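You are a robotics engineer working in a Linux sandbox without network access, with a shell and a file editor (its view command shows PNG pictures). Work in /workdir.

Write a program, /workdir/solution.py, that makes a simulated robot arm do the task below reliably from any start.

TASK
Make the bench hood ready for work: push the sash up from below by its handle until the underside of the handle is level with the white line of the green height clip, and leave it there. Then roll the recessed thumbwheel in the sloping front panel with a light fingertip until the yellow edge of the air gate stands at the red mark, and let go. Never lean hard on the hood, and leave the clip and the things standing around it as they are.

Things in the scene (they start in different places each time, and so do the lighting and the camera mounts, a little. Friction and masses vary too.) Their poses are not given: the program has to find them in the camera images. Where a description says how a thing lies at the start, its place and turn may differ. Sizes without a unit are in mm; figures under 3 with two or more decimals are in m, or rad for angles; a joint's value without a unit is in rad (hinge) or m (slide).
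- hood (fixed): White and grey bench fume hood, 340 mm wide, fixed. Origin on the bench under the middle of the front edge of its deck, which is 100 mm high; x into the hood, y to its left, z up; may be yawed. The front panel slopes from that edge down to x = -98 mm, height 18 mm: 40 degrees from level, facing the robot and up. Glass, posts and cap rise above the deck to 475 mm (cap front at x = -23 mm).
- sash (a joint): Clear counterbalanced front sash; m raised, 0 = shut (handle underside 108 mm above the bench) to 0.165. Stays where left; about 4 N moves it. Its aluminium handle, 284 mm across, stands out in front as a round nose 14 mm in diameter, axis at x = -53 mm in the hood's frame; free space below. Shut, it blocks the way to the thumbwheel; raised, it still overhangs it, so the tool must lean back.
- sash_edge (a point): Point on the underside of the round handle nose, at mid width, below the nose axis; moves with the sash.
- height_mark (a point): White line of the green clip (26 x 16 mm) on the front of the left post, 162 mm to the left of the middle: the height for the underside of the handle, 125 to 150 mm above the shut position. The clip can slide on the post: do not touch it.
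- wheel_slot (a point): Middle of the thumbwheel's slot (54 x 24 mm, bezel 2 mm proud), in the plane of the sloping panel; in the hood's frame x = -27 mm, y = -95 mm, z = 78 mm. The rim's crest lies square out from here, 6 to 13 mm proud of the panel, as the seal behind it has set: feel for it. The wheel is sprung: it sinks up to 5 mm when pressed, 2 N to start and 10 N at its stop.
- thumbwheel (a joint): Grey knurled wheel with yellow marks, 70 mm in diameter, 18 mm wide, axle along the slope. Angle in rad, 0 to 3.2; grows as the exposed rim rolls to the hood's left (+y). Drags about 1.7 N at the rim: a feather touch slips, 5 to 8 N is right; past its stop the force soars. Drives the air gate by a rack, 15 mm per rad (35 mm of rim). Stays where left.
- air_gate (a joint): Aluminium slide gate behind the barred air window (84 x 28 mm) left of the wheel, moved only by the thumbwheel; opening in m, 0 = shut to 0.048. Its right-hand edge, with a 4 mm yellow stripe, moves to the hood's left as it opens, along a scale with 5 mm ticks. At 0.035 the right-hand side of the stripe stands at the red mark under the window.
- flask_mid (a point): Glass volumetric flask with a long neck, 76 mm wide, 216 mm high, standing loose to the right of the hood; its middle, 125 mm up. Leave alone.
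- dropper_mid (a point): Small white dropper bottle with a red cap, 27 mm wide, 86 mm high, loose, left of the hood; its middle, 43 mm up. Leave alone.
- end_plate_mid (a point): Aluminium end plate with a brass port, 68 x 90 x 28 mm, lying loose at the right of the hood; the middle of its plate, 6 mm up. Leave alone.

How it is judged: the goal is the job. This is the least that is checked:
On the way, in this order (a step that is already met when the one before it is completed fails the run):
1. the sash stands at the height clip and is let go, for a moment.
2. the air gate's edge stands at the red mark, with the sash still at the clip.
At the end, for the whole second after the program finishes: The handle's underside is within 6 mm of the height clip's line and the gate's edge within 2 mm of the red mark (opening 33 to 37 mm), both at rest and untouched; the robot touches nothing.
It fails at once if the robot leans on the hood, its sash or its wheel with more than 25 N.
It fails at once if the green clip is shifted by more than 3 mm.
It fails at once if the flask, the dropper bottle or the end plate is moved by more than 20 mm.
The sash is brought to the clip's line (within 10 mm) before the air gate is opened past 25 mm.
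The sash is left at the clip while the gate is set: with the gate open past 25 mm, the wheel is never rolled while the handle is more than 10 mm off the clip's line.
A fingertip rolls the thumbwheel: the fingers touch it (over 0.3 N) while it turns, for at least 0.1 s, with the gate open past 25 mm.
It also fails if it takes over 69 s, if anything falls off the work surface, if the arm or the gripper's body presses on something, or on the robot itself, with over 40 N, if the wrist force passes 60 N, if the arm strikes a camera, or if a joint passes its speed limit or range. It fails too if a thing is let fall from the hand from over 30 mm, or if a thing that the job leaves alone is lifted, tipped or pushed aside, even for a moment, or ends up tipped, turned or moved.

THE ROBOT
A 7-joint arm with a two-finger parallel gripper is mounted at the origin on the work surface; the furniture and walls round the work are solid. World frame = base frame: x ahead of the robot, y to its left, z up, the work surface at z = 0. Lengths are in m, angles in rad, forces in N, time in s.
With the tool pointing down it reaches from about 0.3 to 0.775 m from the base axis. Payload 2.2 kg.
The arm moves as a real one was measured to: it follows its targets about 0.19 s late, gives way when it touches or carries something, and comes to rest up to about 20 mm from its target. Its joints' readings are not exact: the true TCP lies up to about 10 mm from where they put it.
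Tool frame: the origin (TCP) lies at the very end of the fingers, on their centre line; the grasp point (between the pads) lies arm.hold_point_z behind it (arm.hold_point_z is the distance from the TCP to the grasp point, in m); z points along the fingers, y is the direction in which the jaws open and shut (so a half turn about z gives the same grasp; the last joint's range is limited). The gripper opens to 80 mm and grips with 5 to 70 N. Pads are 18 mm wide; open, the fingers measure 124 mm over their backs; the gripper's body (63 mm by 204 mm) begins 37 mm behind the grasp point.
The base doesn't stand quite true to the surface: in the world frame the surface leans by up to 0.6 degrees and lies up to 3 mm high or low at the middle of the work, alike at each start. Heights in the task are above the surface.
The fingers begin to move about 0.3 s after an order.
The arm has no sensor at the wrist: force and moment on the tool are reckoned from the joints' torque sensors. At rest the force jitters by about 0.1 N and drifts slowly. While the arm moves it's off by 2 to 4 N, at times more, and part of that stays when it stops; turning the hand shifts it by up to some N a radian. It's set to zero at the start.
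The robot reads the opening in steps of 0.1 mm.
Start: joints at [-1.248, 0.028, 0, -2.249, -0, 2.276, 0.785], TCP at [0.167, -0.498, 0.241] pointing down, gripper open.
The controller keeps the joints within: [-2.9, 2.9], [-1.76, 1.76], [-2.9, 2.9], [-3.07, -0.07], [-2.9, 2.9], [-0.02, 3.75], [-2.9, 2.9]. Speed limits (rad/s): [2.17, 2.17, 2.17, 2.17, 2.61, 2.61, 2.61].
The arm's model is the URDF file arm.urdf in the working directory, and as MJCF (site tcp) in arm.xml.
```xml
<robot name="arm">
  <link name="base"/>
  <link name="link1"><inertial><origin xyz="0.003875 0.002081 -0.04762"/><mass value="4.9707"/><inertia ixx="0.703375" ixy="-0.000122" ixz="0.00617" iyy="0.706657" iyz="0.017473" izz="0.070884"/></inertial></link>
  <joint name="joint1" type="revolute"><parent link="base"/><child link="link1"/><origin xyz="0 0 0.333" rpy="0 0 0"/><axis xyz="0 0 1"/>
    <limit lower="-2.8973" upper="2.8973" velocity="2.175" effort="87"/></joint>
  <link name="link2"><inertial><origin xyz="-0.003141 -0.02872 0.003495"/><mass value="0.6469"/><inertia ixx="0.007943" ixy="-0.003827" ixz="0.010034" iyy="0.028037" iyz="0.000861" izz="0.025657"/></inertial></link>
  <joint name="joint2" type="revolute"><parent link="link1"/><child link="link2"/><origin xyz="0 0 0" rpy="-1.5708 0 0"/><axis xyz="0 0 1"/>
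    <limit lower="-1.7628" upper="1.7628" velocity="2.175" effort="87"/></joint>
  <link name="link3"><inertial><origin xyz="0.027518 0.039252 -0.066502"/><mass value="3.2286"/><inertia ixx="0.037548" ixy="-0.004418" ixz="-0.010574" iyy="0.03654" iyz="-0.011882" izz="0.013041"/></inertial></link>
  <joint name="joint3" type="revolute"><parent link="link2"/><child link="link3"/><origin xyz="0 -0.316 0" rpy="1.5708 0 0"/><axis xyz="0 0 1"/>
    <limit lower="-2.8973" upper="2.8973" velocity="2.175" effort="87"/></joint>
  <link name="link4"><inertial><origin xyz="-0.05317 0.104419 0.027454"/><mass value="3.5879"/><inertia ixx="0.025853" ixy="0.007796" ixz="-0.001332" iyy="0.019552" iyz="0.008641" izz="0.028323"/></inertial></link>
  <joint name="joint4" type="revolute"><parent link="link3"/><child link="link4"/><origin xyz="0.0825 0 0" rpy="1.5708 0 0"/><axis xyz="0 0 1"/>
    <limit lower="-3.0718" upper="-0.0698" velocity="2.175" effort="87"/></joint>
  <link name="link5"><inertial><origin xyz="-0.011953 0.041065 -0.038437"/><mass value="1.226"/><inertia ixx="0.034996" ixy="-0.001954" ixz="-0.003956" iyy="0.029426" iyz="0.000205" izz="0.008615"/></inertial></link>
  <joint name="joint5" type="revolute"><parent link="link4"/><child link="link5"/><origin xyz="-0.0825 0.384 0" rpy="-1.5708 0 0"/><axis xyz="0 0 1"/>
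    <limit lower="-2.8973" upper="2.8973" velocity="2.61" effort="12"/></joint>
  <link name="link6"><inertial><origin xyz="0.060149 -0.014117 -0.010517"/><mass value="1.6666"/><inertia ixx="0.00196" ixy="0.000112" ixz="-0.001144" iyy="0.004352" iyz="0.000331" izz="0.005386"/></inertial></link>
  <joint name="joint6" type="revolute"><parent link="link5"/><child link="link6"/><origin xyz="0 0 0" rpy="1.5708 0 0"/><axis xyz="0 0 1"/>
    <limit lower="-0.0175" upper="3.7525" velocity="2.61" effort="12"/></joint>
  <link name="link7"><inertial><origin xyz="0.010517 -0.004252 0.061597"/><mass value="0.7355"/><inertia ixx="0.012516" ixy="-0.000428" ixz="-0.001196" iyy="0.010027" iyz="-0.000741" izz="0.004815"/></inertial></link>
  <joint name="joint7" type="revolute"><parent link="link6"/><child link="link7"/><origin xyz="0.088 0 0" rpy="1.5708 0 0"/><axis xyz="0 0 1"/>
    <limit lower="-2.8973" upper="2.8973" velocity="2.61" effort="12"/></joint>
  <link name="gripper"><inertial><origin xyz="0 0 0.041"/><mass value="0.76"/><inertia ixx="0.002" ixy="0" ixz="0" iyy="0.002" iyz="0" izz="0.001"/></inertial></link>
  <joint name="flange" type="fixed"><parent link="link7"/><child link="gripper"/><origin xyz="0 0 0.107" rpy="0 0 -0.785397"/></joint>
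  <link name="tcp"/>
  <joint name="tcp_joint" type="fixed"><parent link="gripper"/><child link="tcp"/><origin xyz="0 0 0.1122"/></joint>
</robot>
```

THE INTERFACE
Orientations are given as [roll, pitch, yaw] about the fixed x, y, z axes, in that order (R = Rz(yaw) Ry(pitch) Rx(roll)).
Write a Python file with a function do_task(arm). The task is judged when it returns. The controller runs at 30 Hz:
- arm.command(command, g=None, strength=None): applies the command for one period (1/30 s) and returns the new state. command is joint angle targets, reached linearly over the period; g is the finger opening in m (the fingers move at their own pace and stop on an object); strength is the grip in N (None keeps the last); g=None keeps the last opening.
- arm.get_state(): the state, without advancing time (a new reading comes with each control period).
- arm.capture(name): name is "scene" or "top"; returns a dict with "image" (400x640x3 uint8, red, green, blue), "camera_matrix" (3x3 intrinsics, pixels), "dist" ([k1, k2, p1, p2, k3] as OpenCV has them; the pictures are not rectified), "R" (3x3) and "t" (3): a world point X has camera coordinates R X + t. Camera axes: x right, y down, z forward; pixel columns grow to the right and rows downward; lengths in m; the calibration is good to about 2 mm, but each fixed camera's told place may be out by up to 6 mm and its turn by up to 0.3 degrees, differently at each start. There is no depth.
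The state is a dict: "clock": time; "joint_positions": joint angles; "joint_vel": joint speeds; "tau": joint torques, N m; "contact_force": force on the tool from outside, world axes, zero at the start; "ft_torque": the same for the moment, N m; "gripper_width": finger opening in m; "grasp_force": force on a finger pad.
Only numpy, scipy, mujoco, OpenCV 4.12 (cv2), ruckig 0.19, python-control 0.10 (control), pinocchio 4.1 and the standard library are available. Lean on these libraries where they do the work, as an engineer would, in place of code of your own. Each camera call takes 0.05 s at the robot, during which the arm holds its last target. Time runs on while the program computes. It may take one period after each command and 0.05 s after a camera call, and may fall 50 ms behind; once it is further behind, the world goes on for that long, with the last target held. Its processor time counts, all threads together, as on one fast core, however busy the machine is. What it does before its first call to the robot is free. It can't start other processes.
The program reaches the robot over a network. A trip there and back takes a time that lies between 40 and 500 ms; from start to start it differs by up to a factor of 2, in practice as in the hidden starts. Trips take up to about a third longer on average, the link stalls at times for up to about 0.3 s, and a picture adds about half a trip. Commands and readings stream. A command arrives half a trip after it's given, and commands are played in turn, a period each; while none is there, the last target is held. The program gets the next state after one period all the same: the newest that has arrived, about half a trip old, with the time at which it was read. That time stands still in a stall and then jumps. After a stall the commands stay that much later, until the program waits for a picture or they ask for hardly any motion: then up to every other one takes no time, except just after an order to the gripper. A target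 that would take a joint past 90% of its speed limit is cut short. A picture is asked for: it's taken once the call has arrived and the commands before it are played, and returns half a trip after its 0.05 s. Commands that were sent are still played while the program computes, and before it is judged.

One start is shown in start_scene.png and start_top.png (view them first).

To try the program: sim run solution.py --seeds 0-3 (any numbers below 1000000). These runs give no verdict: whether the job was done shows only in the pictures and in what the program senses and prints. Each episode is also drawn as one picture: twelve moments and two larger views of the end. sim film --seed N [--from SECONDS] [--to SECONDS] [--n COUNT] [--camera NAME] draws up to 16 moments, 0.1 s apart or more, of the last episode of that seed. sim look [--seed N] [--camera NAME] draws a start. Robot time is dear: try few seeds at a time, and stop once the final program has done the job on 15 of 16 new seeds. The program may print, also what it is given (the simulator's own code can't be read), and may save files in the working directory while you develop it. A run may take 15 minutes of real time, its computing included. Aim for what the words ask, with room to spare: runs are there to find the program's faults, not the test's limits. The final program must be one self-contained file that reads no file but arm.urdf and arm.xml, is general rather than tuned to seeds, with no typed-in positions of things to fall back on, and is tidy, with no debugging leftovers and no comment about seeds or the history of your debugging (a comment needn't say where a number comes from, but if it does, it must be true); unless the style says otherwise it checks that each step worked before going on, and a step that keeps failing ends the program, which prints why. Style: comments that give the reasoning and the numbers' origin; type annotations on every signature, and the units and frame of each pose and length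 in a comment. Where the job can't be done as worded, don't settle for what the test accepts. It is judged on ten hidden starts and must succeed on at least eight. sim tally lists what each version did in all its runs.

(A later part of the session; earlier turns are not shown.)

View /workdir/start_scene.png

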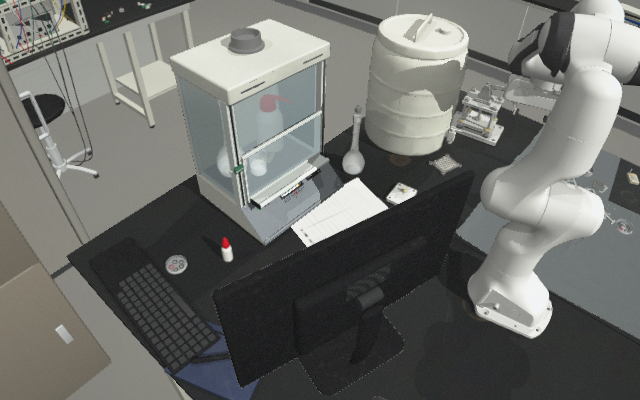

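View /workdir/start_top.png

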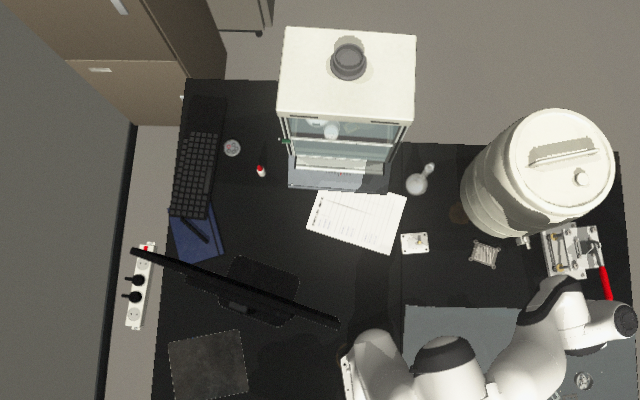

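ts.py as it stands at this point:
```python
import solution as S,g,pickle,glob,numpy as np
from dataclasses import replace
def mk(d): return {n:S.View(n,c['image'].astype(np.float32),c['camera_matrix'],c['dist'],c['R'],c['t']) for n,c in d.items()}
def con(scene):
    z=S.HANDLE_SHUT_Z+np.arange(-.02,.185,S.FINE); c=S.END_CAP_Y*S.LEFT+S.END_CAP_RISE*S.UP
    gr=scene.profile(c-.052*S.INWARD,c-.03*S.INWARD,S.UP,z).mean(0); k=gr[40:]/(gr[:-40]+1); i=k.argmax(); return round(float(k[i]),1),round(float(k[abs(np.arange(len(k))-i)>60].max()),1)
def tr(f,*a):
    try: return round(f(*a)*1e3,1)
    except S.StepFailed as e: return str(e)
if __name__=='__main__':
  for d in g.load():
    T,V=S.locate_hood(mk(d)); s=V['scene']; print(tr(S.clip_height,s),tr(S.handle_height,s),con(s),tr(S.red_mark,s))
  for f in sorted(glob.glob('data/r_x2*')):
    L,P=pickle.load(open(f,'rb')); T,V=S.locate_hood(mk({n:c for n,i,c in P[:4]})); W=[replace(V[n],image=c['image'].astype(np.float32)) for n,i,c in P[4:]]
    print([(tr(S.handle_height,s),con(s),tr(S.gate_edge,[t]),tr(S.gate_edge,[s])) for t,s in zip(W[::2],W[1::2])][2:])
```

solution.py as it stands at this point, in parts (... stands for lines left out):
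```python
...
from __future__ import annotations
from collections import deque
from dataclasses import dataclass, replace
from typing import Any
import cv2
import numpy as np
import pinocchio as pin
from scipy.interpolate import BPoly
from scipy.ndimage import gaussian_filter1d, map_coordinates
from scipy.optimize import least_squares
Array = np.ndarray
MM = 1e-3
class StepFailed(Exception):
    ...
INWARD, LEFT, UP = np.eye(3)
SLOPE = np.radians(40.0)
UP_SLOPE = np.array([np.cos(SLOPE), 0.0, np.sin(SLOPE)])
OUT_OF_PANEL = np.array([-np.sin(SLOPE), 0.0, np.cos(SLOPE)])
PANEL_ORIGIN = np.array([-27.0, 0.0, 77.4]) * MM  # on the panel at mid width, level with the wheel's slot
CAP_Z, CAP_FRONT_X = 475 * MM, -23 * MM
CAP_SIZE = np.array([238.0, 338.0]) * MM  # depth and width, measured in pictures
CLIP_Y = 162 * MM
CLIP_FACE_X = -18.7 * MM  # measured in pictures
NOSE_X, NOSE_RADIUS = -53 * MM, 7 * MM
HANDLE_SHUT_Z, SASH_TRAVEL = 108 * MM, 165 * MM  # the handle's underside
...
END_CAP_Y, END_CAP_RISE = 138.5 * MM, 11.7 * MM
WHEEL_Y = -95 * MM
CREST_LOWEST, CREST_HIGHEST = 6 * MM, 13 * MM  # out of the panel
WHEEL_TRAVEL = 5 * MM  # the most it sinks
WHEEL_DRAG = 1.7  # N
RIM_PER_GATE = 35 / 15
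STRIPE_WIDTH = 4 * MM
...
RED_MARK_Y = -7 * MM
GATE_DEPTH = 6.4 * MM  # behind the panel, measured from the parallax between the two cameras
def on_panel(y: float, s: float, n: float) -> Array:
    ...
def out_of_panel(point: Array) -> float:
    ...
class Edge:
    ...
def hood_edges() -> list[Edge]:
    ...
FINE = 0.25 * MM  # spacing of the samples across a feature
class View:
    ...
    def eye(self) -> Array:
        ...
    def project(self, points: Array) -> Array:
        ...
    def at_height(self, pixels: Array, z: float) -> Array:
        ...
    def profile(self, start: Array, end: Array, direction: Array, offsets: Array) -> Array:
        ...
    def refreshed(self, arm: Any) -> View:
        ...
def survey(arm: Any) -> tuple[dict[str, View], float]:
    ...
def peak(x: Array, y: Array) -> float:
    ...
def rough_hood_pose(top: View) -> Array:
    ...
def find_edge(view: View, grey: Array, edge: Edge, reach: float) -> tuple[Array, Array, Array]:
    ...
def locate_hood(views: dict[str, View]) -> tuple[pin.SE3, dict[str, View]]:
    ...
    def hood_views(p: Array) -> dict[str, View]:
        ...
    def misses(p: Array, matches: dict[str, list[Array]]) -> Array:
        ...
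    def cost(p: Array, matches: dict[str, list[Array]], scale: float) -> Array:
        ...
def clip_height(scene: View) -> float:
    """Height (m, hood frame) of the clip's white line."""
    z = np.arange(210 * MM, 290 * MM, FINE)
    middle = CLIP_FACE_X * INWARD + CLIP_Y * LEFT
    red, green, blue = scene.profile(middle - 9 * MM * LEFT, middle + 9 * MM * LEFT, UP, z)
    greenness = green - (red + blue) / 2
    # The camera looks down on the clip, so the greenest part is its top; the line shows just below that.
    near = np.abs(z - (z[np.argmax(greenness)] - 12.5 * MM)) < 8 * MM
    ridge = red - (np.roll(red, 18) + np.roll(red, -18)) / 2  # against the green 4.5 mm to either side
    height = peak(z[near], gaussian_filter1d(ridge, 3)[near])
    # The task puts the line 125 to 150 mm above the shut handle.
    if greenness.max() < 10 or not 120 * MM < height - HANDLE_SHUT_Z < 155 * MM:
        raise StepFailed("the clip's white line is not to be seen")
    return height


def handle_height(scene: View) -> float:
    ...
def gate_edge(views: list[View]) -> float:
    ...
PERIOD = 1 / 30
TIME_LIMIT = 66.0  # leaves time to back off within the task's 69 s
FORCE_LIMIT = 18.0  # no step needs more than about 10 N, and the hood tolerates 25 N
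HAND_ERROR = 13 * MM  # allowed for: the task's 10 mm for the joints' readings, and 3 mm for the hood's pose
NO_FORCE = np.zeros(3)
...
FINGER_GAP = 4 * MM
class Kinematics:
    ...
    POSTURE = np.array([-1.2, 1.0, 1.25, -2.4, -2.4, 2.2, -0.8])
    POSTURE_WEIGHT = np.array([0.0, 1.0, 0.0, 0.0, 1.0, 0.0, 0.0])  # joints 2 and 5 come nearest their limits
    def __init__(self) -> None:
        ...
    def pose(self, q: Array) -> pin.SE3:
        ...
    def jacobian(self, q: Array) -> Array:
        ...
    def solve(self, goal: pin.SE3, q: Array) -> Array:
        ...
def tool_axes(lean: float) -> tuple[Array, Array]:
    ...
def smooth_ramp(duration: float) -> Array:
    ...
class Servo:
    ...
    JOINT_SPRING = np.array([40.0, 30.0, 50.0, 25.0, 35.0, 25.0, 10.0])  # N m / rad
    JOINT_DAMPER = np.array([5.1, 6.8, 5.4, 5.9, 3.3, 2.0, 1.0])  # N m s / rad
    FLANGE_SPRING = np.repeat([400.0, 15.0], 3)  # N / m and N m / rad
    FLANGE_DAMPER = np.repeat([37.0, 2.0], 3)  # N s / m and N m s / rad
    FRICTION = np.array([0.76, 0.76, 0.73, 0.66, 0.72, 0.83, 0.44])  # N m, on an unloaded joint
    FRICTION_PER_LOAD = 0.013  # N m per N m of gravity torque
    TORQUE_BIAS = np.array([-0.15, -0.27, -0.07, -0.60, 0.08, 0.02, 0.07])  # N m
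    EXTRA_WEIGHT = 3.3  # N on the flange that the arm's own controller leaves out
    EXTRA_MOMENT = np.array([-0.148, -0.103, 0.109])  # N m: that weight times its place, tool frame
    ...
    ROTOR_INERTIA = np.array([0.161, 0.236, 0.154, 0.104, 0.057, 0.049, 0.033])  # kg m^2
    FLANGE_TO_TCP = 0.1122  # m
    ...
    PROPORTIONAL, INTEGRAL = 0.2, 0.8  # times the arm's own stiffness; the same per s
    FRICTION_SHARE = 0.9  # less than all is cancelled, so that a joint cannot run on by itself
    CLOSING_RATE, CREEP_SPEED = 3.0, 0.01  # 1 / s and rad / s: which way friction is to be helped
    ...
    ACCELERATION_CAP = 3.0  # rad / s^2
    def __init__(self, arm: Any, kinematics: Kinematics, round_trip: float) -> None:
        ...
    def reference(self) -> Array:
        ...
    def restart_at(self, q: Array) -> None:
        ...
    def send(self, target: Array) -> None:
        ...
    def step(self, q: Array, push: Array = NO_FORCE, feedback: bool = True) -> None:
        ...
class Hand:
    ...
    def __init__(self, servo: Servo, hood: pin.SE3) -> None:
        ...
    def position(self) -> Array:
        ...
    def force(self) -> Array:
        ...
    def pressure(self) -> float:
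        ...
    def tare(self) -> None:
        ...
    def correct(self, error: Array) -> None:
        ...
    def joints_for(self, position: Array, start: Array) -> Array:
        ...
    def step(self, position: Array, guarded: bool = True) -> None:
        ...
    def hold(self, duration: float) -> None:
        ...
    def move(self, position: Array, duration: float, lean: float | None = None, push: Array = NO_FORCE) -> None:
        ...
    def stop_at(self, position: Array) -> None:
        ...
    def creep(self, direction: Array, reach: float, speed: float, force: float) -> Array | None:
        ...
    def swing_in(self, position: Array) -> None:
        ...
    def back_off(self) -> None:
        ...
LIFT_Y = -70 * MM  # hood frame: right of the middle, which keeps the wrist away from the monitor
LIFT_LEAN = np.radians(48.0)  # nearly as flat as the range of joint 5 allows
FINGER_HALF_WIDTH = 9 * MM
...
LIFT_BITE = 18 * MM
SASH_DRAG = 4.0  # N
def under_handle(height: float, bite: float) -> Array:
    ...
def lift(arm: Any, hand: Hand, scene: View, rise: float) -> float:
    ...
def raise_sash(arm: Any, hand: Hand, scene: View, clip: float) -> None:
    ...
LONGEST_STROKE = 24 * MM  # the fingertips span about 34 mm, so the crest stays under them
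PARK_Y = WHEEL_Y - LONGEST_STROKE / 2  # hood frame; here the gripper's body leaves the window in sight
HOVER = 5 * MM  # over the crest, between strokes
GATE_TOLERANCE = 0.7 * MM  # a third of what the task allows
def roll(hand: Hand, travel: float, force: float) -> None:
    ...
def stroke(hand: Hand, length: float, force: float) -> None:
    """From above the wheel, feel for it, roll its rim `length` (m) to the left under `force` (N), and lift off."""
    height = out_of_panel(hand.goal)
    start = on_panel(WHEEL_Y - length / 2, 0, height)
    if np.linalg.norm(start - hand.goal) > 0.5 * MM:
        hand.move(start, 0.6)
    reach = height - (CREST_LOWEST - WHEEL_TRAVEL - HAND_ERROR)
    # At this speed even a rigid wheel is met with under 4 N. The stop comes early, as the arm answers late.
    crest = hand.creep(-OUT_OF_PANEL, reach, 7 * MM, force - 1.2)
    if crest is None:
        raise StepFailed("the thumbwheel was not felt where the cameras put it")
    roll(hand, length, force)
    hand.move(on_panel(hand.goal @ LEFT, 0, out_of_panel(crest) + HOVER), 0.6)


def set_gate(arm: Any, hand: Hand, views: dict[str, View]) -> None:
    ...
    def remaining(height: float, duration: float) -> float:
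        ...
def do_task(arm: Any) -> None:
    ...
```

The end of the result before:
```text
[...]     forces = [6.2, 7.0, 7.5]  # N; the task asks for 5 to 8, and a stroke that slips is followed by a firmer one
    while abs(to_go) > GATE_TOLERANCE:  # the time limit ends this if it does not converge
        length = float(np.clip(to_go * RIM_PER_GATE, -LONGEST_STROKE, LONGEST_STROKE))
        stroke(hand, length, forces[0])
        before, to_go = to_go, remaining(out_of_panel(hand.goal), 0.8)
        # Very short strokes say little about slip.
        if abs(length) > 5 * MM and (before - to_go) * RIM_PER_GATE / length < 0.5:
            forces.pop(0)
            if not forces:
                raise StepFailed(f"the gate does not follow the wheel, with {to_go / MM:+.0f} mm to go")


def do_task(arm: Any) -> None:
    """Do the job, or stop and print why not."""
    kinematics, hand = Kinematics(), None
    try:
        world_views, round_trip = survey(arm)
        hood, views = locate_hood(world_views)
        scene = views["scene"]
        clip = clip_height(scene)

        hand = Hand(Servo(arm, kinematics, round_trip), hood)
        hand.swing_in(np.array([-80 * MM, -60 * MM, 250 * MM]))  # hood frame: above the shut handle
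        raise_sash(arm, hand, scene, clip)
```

```bash
cd /workdir; sed -i 's/is met with under 4 N/is met with only about 4 N/' solution.py; cat > tc.py <<'E'
from ts import *
from scipy.ndimage import gaussian_filter1d as gf
for d in g.load():
    T,V=S.locate_hood(mk(d)); s=V['scene']; z=np.arange(.21,.29,S.FINE); m=S.CLIP_FACE_X*S.INWARD+S.CLIP_Y*S.LEFT
    r,gr,b=s.profile(m-.009*S.LEFT,m+.009*S.LEFT,S.UP,z); G=gr-(r+b)/2; h=S.clip_height(s); w=np.maximum(G-.3*G.max(),0)
    print(round((z[G.argmax()]-h)*1e3,1),round(G.max()),round((w@z/w.sum()-h)*1e3,1),round((z[G>.4*G.max()].max()-h)*1e3,1))
E
python tc.py
```

```text
9.1 29 8.3 19.9
11.1 44 9.7 16.3
11.7 40 10.5 17.2
11.6 37 9.9 17.3
10.3 30 9.1 17.3
10.2 39 10.4 16.7
11.6 55 11.0 16.8
9.7 34 9.9 15.7
10.0 37 9.1 15.7
10.1 34 8.9 16.6
10.3 27 9.5 17.5
10.9 39 10.8 18.7
12.2 16 9.0 18.7
10.6 33 10.3 19.1
10.6 45 9.3 16.9
10.8 32 9.0 16.1
```

```bash
cd /workdir; python - <<'E'
s=open('solution.py').read()
a=s.index("    # The camera looks down on the clip"); b=s.index("    ridge = red")
s=s[:a]+'''    if greenness.max() < 10:  # grey levels; the clip gives 16 or more in the pictures tried
        raise StepFailed("the green clip is not to be seen")
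    # The camera also sees the clip's top, so in pictures the line lies some 10 mm under the green's middle.
    centre = np.average(z, weights=np.maximum(greenness - 0.3 * greenness.max(), 0))
    near = np.abs(z - (centre - 10 * MM)) < 6 * MM
'''+s[b:]
s=s.replace("if greenness.max() < 10 or not 120","if not 120").replace("if greenness.max() < 10:  # grey","if greenness.max() < 8:  # grey")
open('solution.py','w').write(s)
E
sed -i 's/,tr(S.red_mark,s)//' ts.py; python ts.py | head -16 | cut -d' ' -f1 | xargs; sim run solution.py --seeds 100-107 | grep -v printed
```

```text
241.1 247.9 249.3 245.9 236.7 254.3 243.7 252.3 251.0 244.9 248.5 245.3 254.3 247.9 234.9 238.9
seed 100: ran (36.2 s, 0.11 s of it while the program computed)
  peaks (forces smoothed over 0.04 s; joint_speed as a share of its limit): {'wrist_N': 8.12, 'joint_speed': 0.67}
    Done: handle -0.1 mm from the clip, gate -0.5 mm from the mark.
seed 101: ran (41.41 s, 0.11 s of it while the program computed)
  peaks (forces smoothed over 0.04 s; joint_speed as a share of its limit): {'wrist_N': 6.6, 'joint_speed': 0.67}
    Done: handle -1.3 mm from the clip, gate -0.3 mm from the mark.
seed 102: ran (41.07 s, 0.11 s of it while the program computed)
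  peaks (forces smoothed over 0.04 s; joint_speed as a share of its limit): {'wrist_N': 7.57, 'joint_speed': 0.68}
    Done: handle -0.6 mm from the clip, gate -0.1 mm from the mark.
seed 103: ran (35.43 s, 0.12 s of it while the program computed)
  peaks (forces smoothed over 0.04 s; joint_speed as a share of its limit): {'wrist_N': 8.14, 'joint_speed': 0.67}
    Done: handle -1.0 mm from the clip, gate -0.4 mm from the mark.
seed 104: ran (36.55 s, 0.1 s of it while the program computed)
  peaks (forces smoothed over 0.04 s; joint_speed as a share of its limit): {'wrist_N': 8.05, 'joint_speed': 0.67}
    Done: handle -1.1 mm from the clip, gate -0.5 mm from the mark.
seed 105: ran (40.98 s, 0.12 s of it while the program computed)
  peaks (forces smoothed over 0.04 s; joint_speed as a share of its limit): {'wrist_N': 7.74, 'joint_speed': 0.67}
    Done: handle -1.2 mm from the clip, gate +0.3 mm from the mark.
seed 106: ran (41.46 s, 0.11 s of it while the program computed)
  peaks (forces smoothed over 0.04 s; joint_speed as a share of its limit): {'wrist_N': 8.2, 'joint_speed': 0.67}
    Done: handle -0.3 mm from the clip, gate -0.1 mm from the mark.
seed 107: ran (45.87 s, 0.1 s of it while the program computed)
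  peaks (forces smoothed over 0.04 s; joint_speed as a share of its limit): {'wrist_N': 7.66, 'joint_speed': 0.68}
    Done: handle -0.8 mm from the clip, gate -0.3 mm from the mark.
seed 100 drawn, picture: /workdir/pics/film_39_100.png
seed 101 drawn, picture: /workdir/pics/film_39_101.png
seed 102 drawn, picture: /workdir/pics/film_39_102.png
seed 103 drawn, picture: /workdir/pics/film_39_103.png
seed 104 drawn, picture: /workdir/pics/film_39_104.png
seed 105 drawn, picture: /workdir/pics/film_39_105.png
seed 106 drawn, picture: /workdir/pics/film_39_106.png
seed 107 drawn, picture: /workdir/pics/film_39_107.png
8 run
```

```bash
cd /workdir; sim run solution.py --seeds 108-115 | grep -v -e printed -e drawn; sim tally; python - <<'E'
import cv2,glob,numpy as np
F=sorted(glob.glob('pics/film_*_1[01][0-9].png'),key=lambda f:f[-7:]); print(len(F))
A=[];B=[]
for f in F:
    im=cv2.imread(f)
    A.append(cv2.resize(im[790:970,210:440],None,fx=2,fy=2,interpolation=cv2.INTER_CUBIC))
    a=im[0:225,0:300].astype(int); b=im[450:675,900:1200].astype(int); B.append(cv2.resize(np.clip(abs(a-b)*3+a//3,0,255).astype(np.uint8)[15:180,50:230],None,fx=2.5,fy=2.5))
cv2.imwrite('pics/a.png',np.vstack([np.hstack(A[i:i+4]) for i in range(0,16,4)])); cv2.imwrite('pics/b.png',np.vstack([np.hstack(B[i:i+4]) for i in range(0,16,4)]))
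E
```

View /workdir/pics/a.png

View /workdir/pics/b.png

```text
seed 108: ran (41.5 s, 0.11 s of it while the program computed)
  peaks (forces smoothed over 0.04 s; joint_speed as a share of its limit): {'wrist_N': 7.73, 'joint_speed': 0.67}
    Done: handle -0.4 mm from the clip, gate -0.3 mm from the mark.
seed 109: ran (41.82 s, 0.11 s of it while the program computed)
  peaks (forces smoothed over 0.04 s; joint_speed as a share of its limit): {'wrist_N': 8.03, 'joint_speed': 0.68}
    Done: handle -0.3 mm from the clip, gate -0.7 mm from the mark.
seed 110: ran (42.81 s, 0.12 s of it while the program computed)
  peaks (forces smoothed over 0.04 s; joint_speed as a share of its limit): {'wrist_N': 10.14, 'joint_speed': 0.67}
    Done: handle +0.2 mm from the clip, gate -0.3 mm from the mark.
seed 111: ran (41.9 s, 0.12 s of it while the program computed)
  peaks (forces smoothed over 0.04 s; joint_speed as a share of its limit): {'wrist_N': 7.99, 'joint_speed': 0.67}
    Done: handle -0.1 mm from the clip, gate -0.5 mm from the mark.
seed 112: ran (36.26 s, 0.12 s of it while the program computed)
  peaks (forces smoothed over 0.04 s; joint_speed as a share of its limit): {'wrist_N': 7.87, 'joint_speed': 0.68}
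    Done: handle -0.3 mm from the clip, gate -0.5 mm from the mark.
seed 113: ran (51.83 s, 0.11 s of it while the program computed)
  peaks (forces smoothed over 0.04 s; joint_speed as a share of its limit): {'wrist_N': 8.52, 'joint_speed': 0.67}
    Done: handle -0.7 mm from the clip, gate -0.3 mm from the mark.
seed 114: ran (35.98 s, 0.11 s of it while the program computed)
  peaks (forces smoothed over 0.04 s; joint_speed as a share of its limit): {'wrist_N': 10.17, 'joint_speed': 0.68}
    Done: handle -0.3 mm from the clip, gate -0.4 mm from the mark.
seed 115: ran (36.18 s, 0.12 s of it while the program computed)
  peaks (forces smoothed over 0.04 s; joint_speed as a share of its limit): {'wrist_N': 8.29, 'joint_speed': 0.67}
    Done: handle -0.3 mm from the clip, gate -0.4 mm from the mark.
8 run
version 1, grab.py: 4 runs, on seeds 0-3; peak wrist force 0 N, highest fall 0 mm, largest shift of a thing to be left alone 0 mm
version 2, grab.py: 12 runs, on seeds 4-15; peak wrist force 0 N, highest fall 0 mm, largest shift of a thing to be left alone 0 mm
version 3, dev.py: 1 runs, on seeds 2; peak wrist force 1 N, highest fall 0 mm, largest shift of a thing to be left alone 0 mm
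version 4, dev.py: 1 runs, on seeds 2; peak wrist force 13 N, highest fall 0 mm, largest shift of a thing to be left alone 0 mm
version 5, dev.py: 2 runs, on seeds 1,3; peak wrist force 16 N, highest fall 0 mm, largest shift of a thing to be left alone 0 mm
version 6, dev.py: 4 runs, on seeds 4-7; peak wrist force 16 N, highest fall 0 mm, largest shift of a thing to be left alone 0 mm
version 7, dev.py: 1 runs, on seeds 6; peak wrist force 10 N, highest fall 0 mm, largest shift of a thing to be left alone 0 mm
version 8, dev.py: 2 runs, on seeds 4,6; peak wrist force 9 N, highest fall 0 mm, largest shift of a thing to be left alone 0 mm
version 9, dev.py: 4 runs, on seeds 11-13,15; peak wrist force 9 N, highest fall 0 mm, largest shift of a thing to be left alone 0 mm
version 10, solution.py as it stands: 16 runs, on seeds 100-115; peak wrist force 10 N, highest fall 0 mm, largest shift of a thing to be left alone 0 mm
16
```

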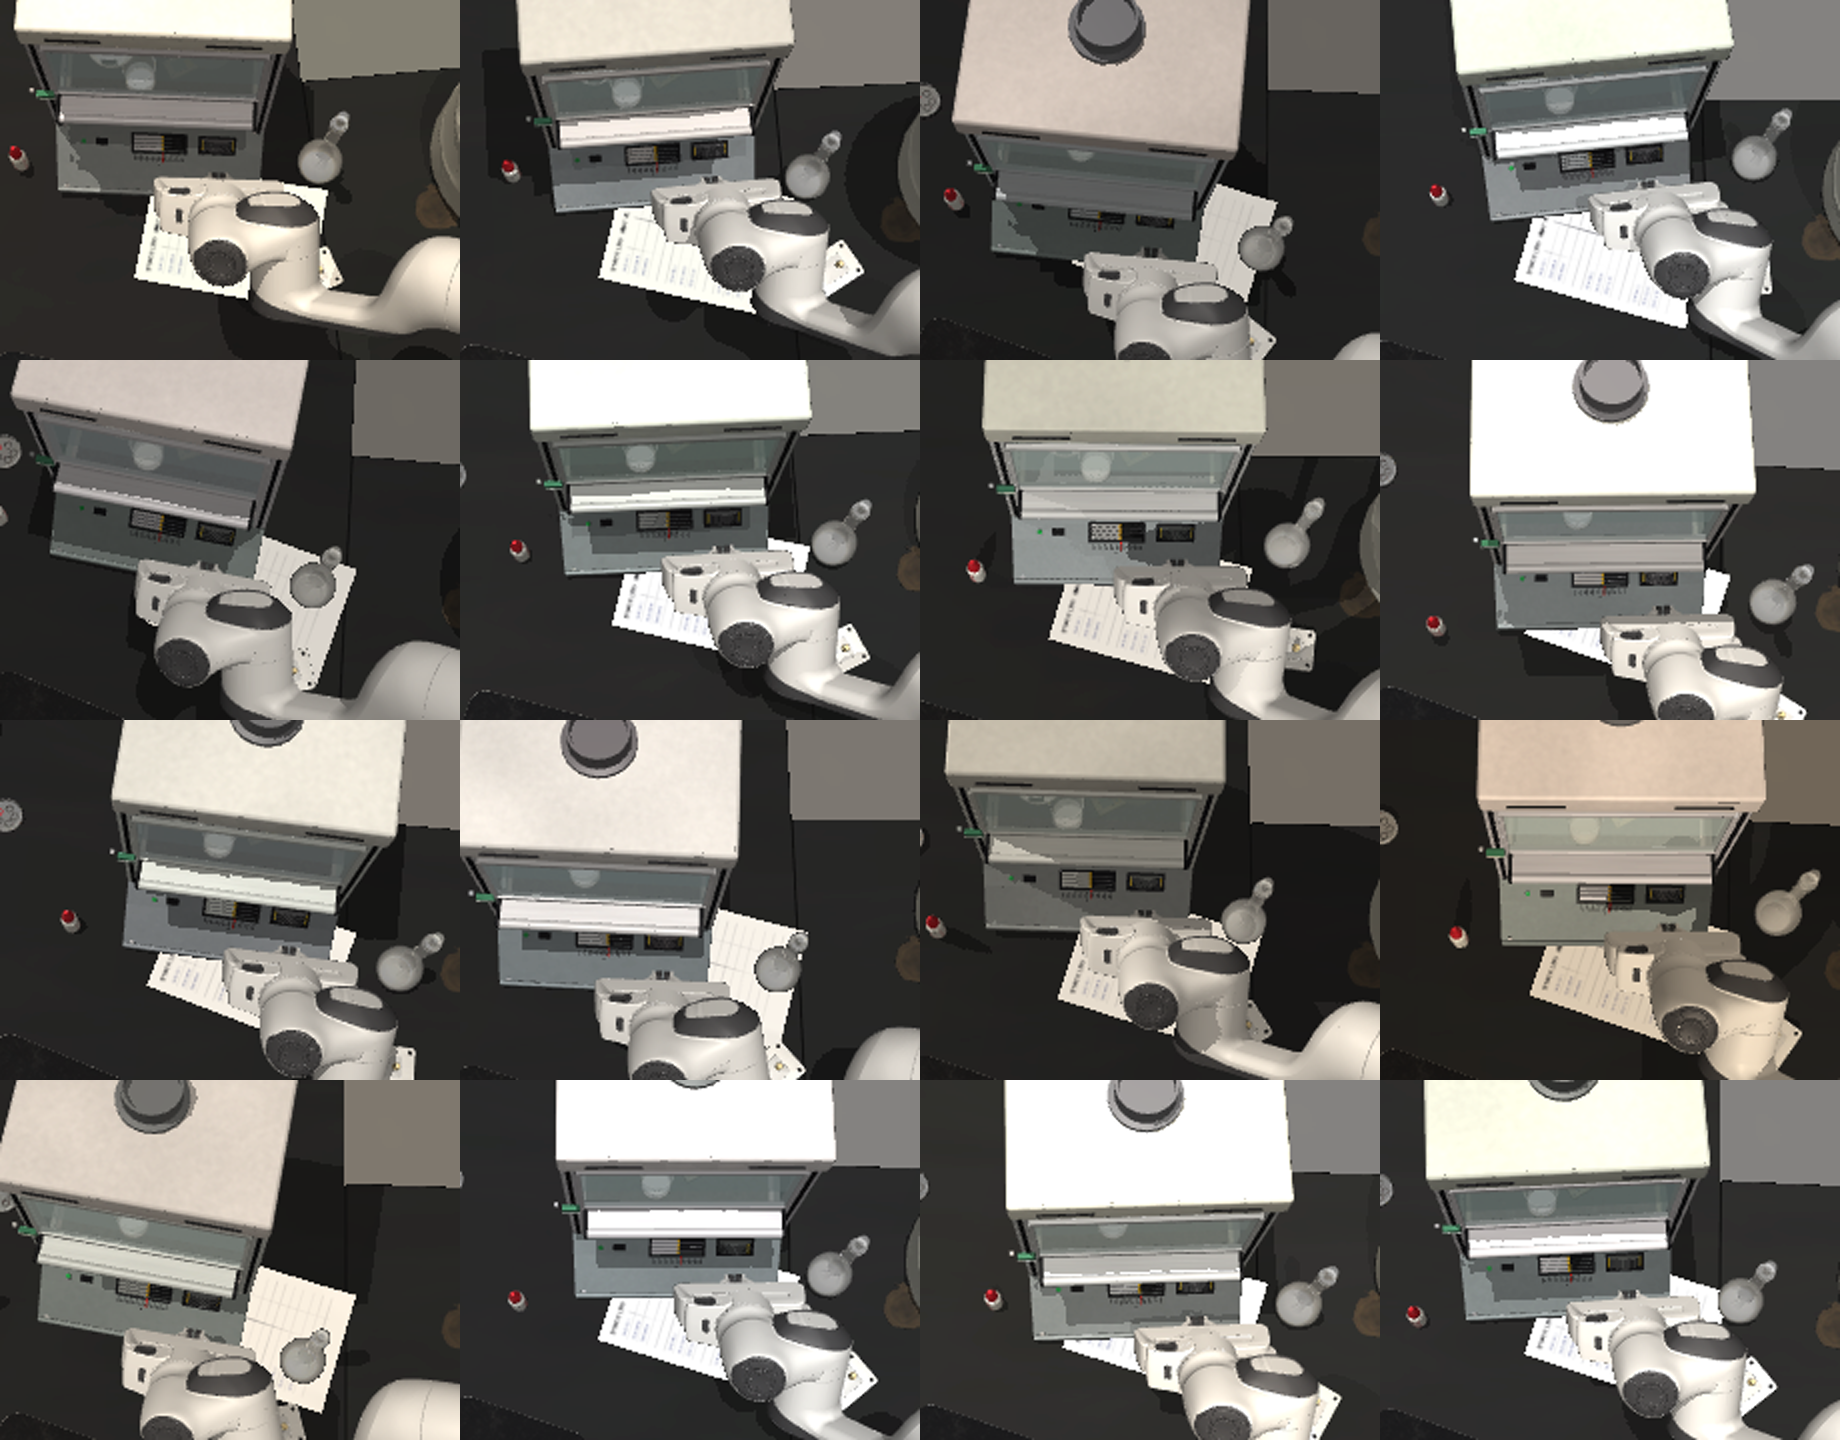

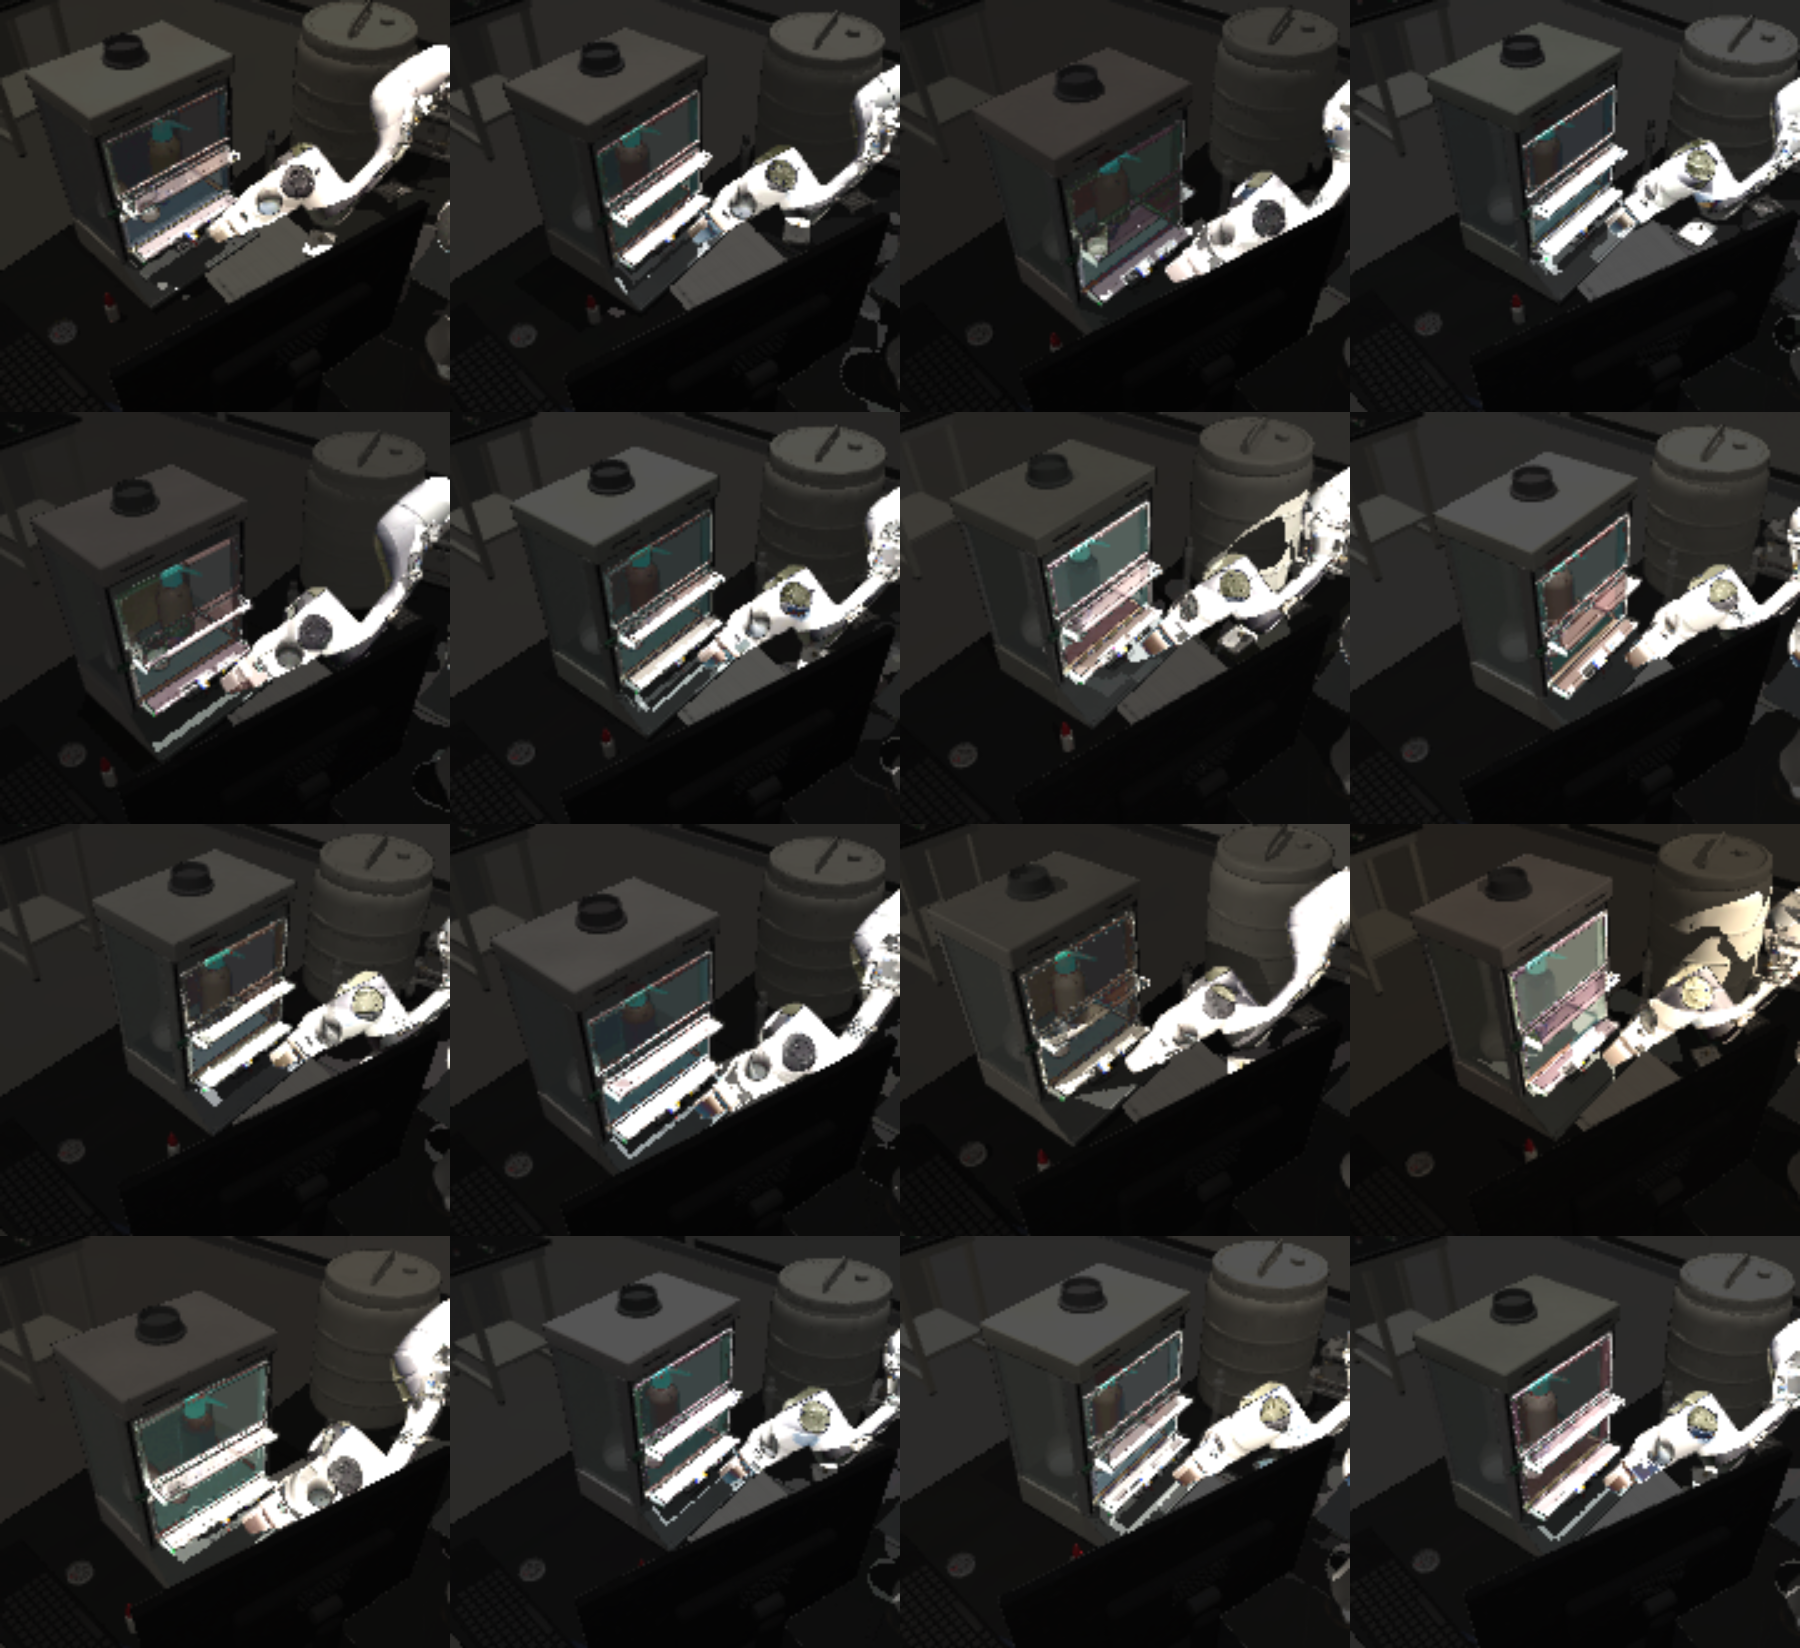

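```bash
cd /workdir; python - <<'E'
import ast,re
s=open('solution.py').read(); t=ast.parse(s)
names={n.id for n in ast.walk(t) if isinstance(n,ast.Name) and isinstance(n.ctx,ast.Store) and n.id.isupper()}|{n.name for n in ast.walk(t) if isinstance(n,ast.FunctionDef)}
print('used once:',[n for n in names if len(re.findall(r'\b'+n+r'\b',s))<2])
print('unannotated:',[f.name for f in ast.walk(t) if isinstance(f,ast.FunctionDef) and (f.returns is None or any(a.annotation is None and a.arg!='self' for a in f.args.args))], 'lambda' in s, re.findall('seed|pickle|open\(',s))
E
mkdir -p dev && for f in *.py *.sh; do [ $f != solution.py ] && mv $f dev/; done; mv data dev/; rm -rf __pycache__; ls
```

```text
used once: ['do_task']
unannotated: [] False []
arm.urdf
arm.xml
dev
pics
solution.py
start_scene.png
start_top.png
<stdin>:5: SyntaxWarning: invalid escape sequence '\('
```

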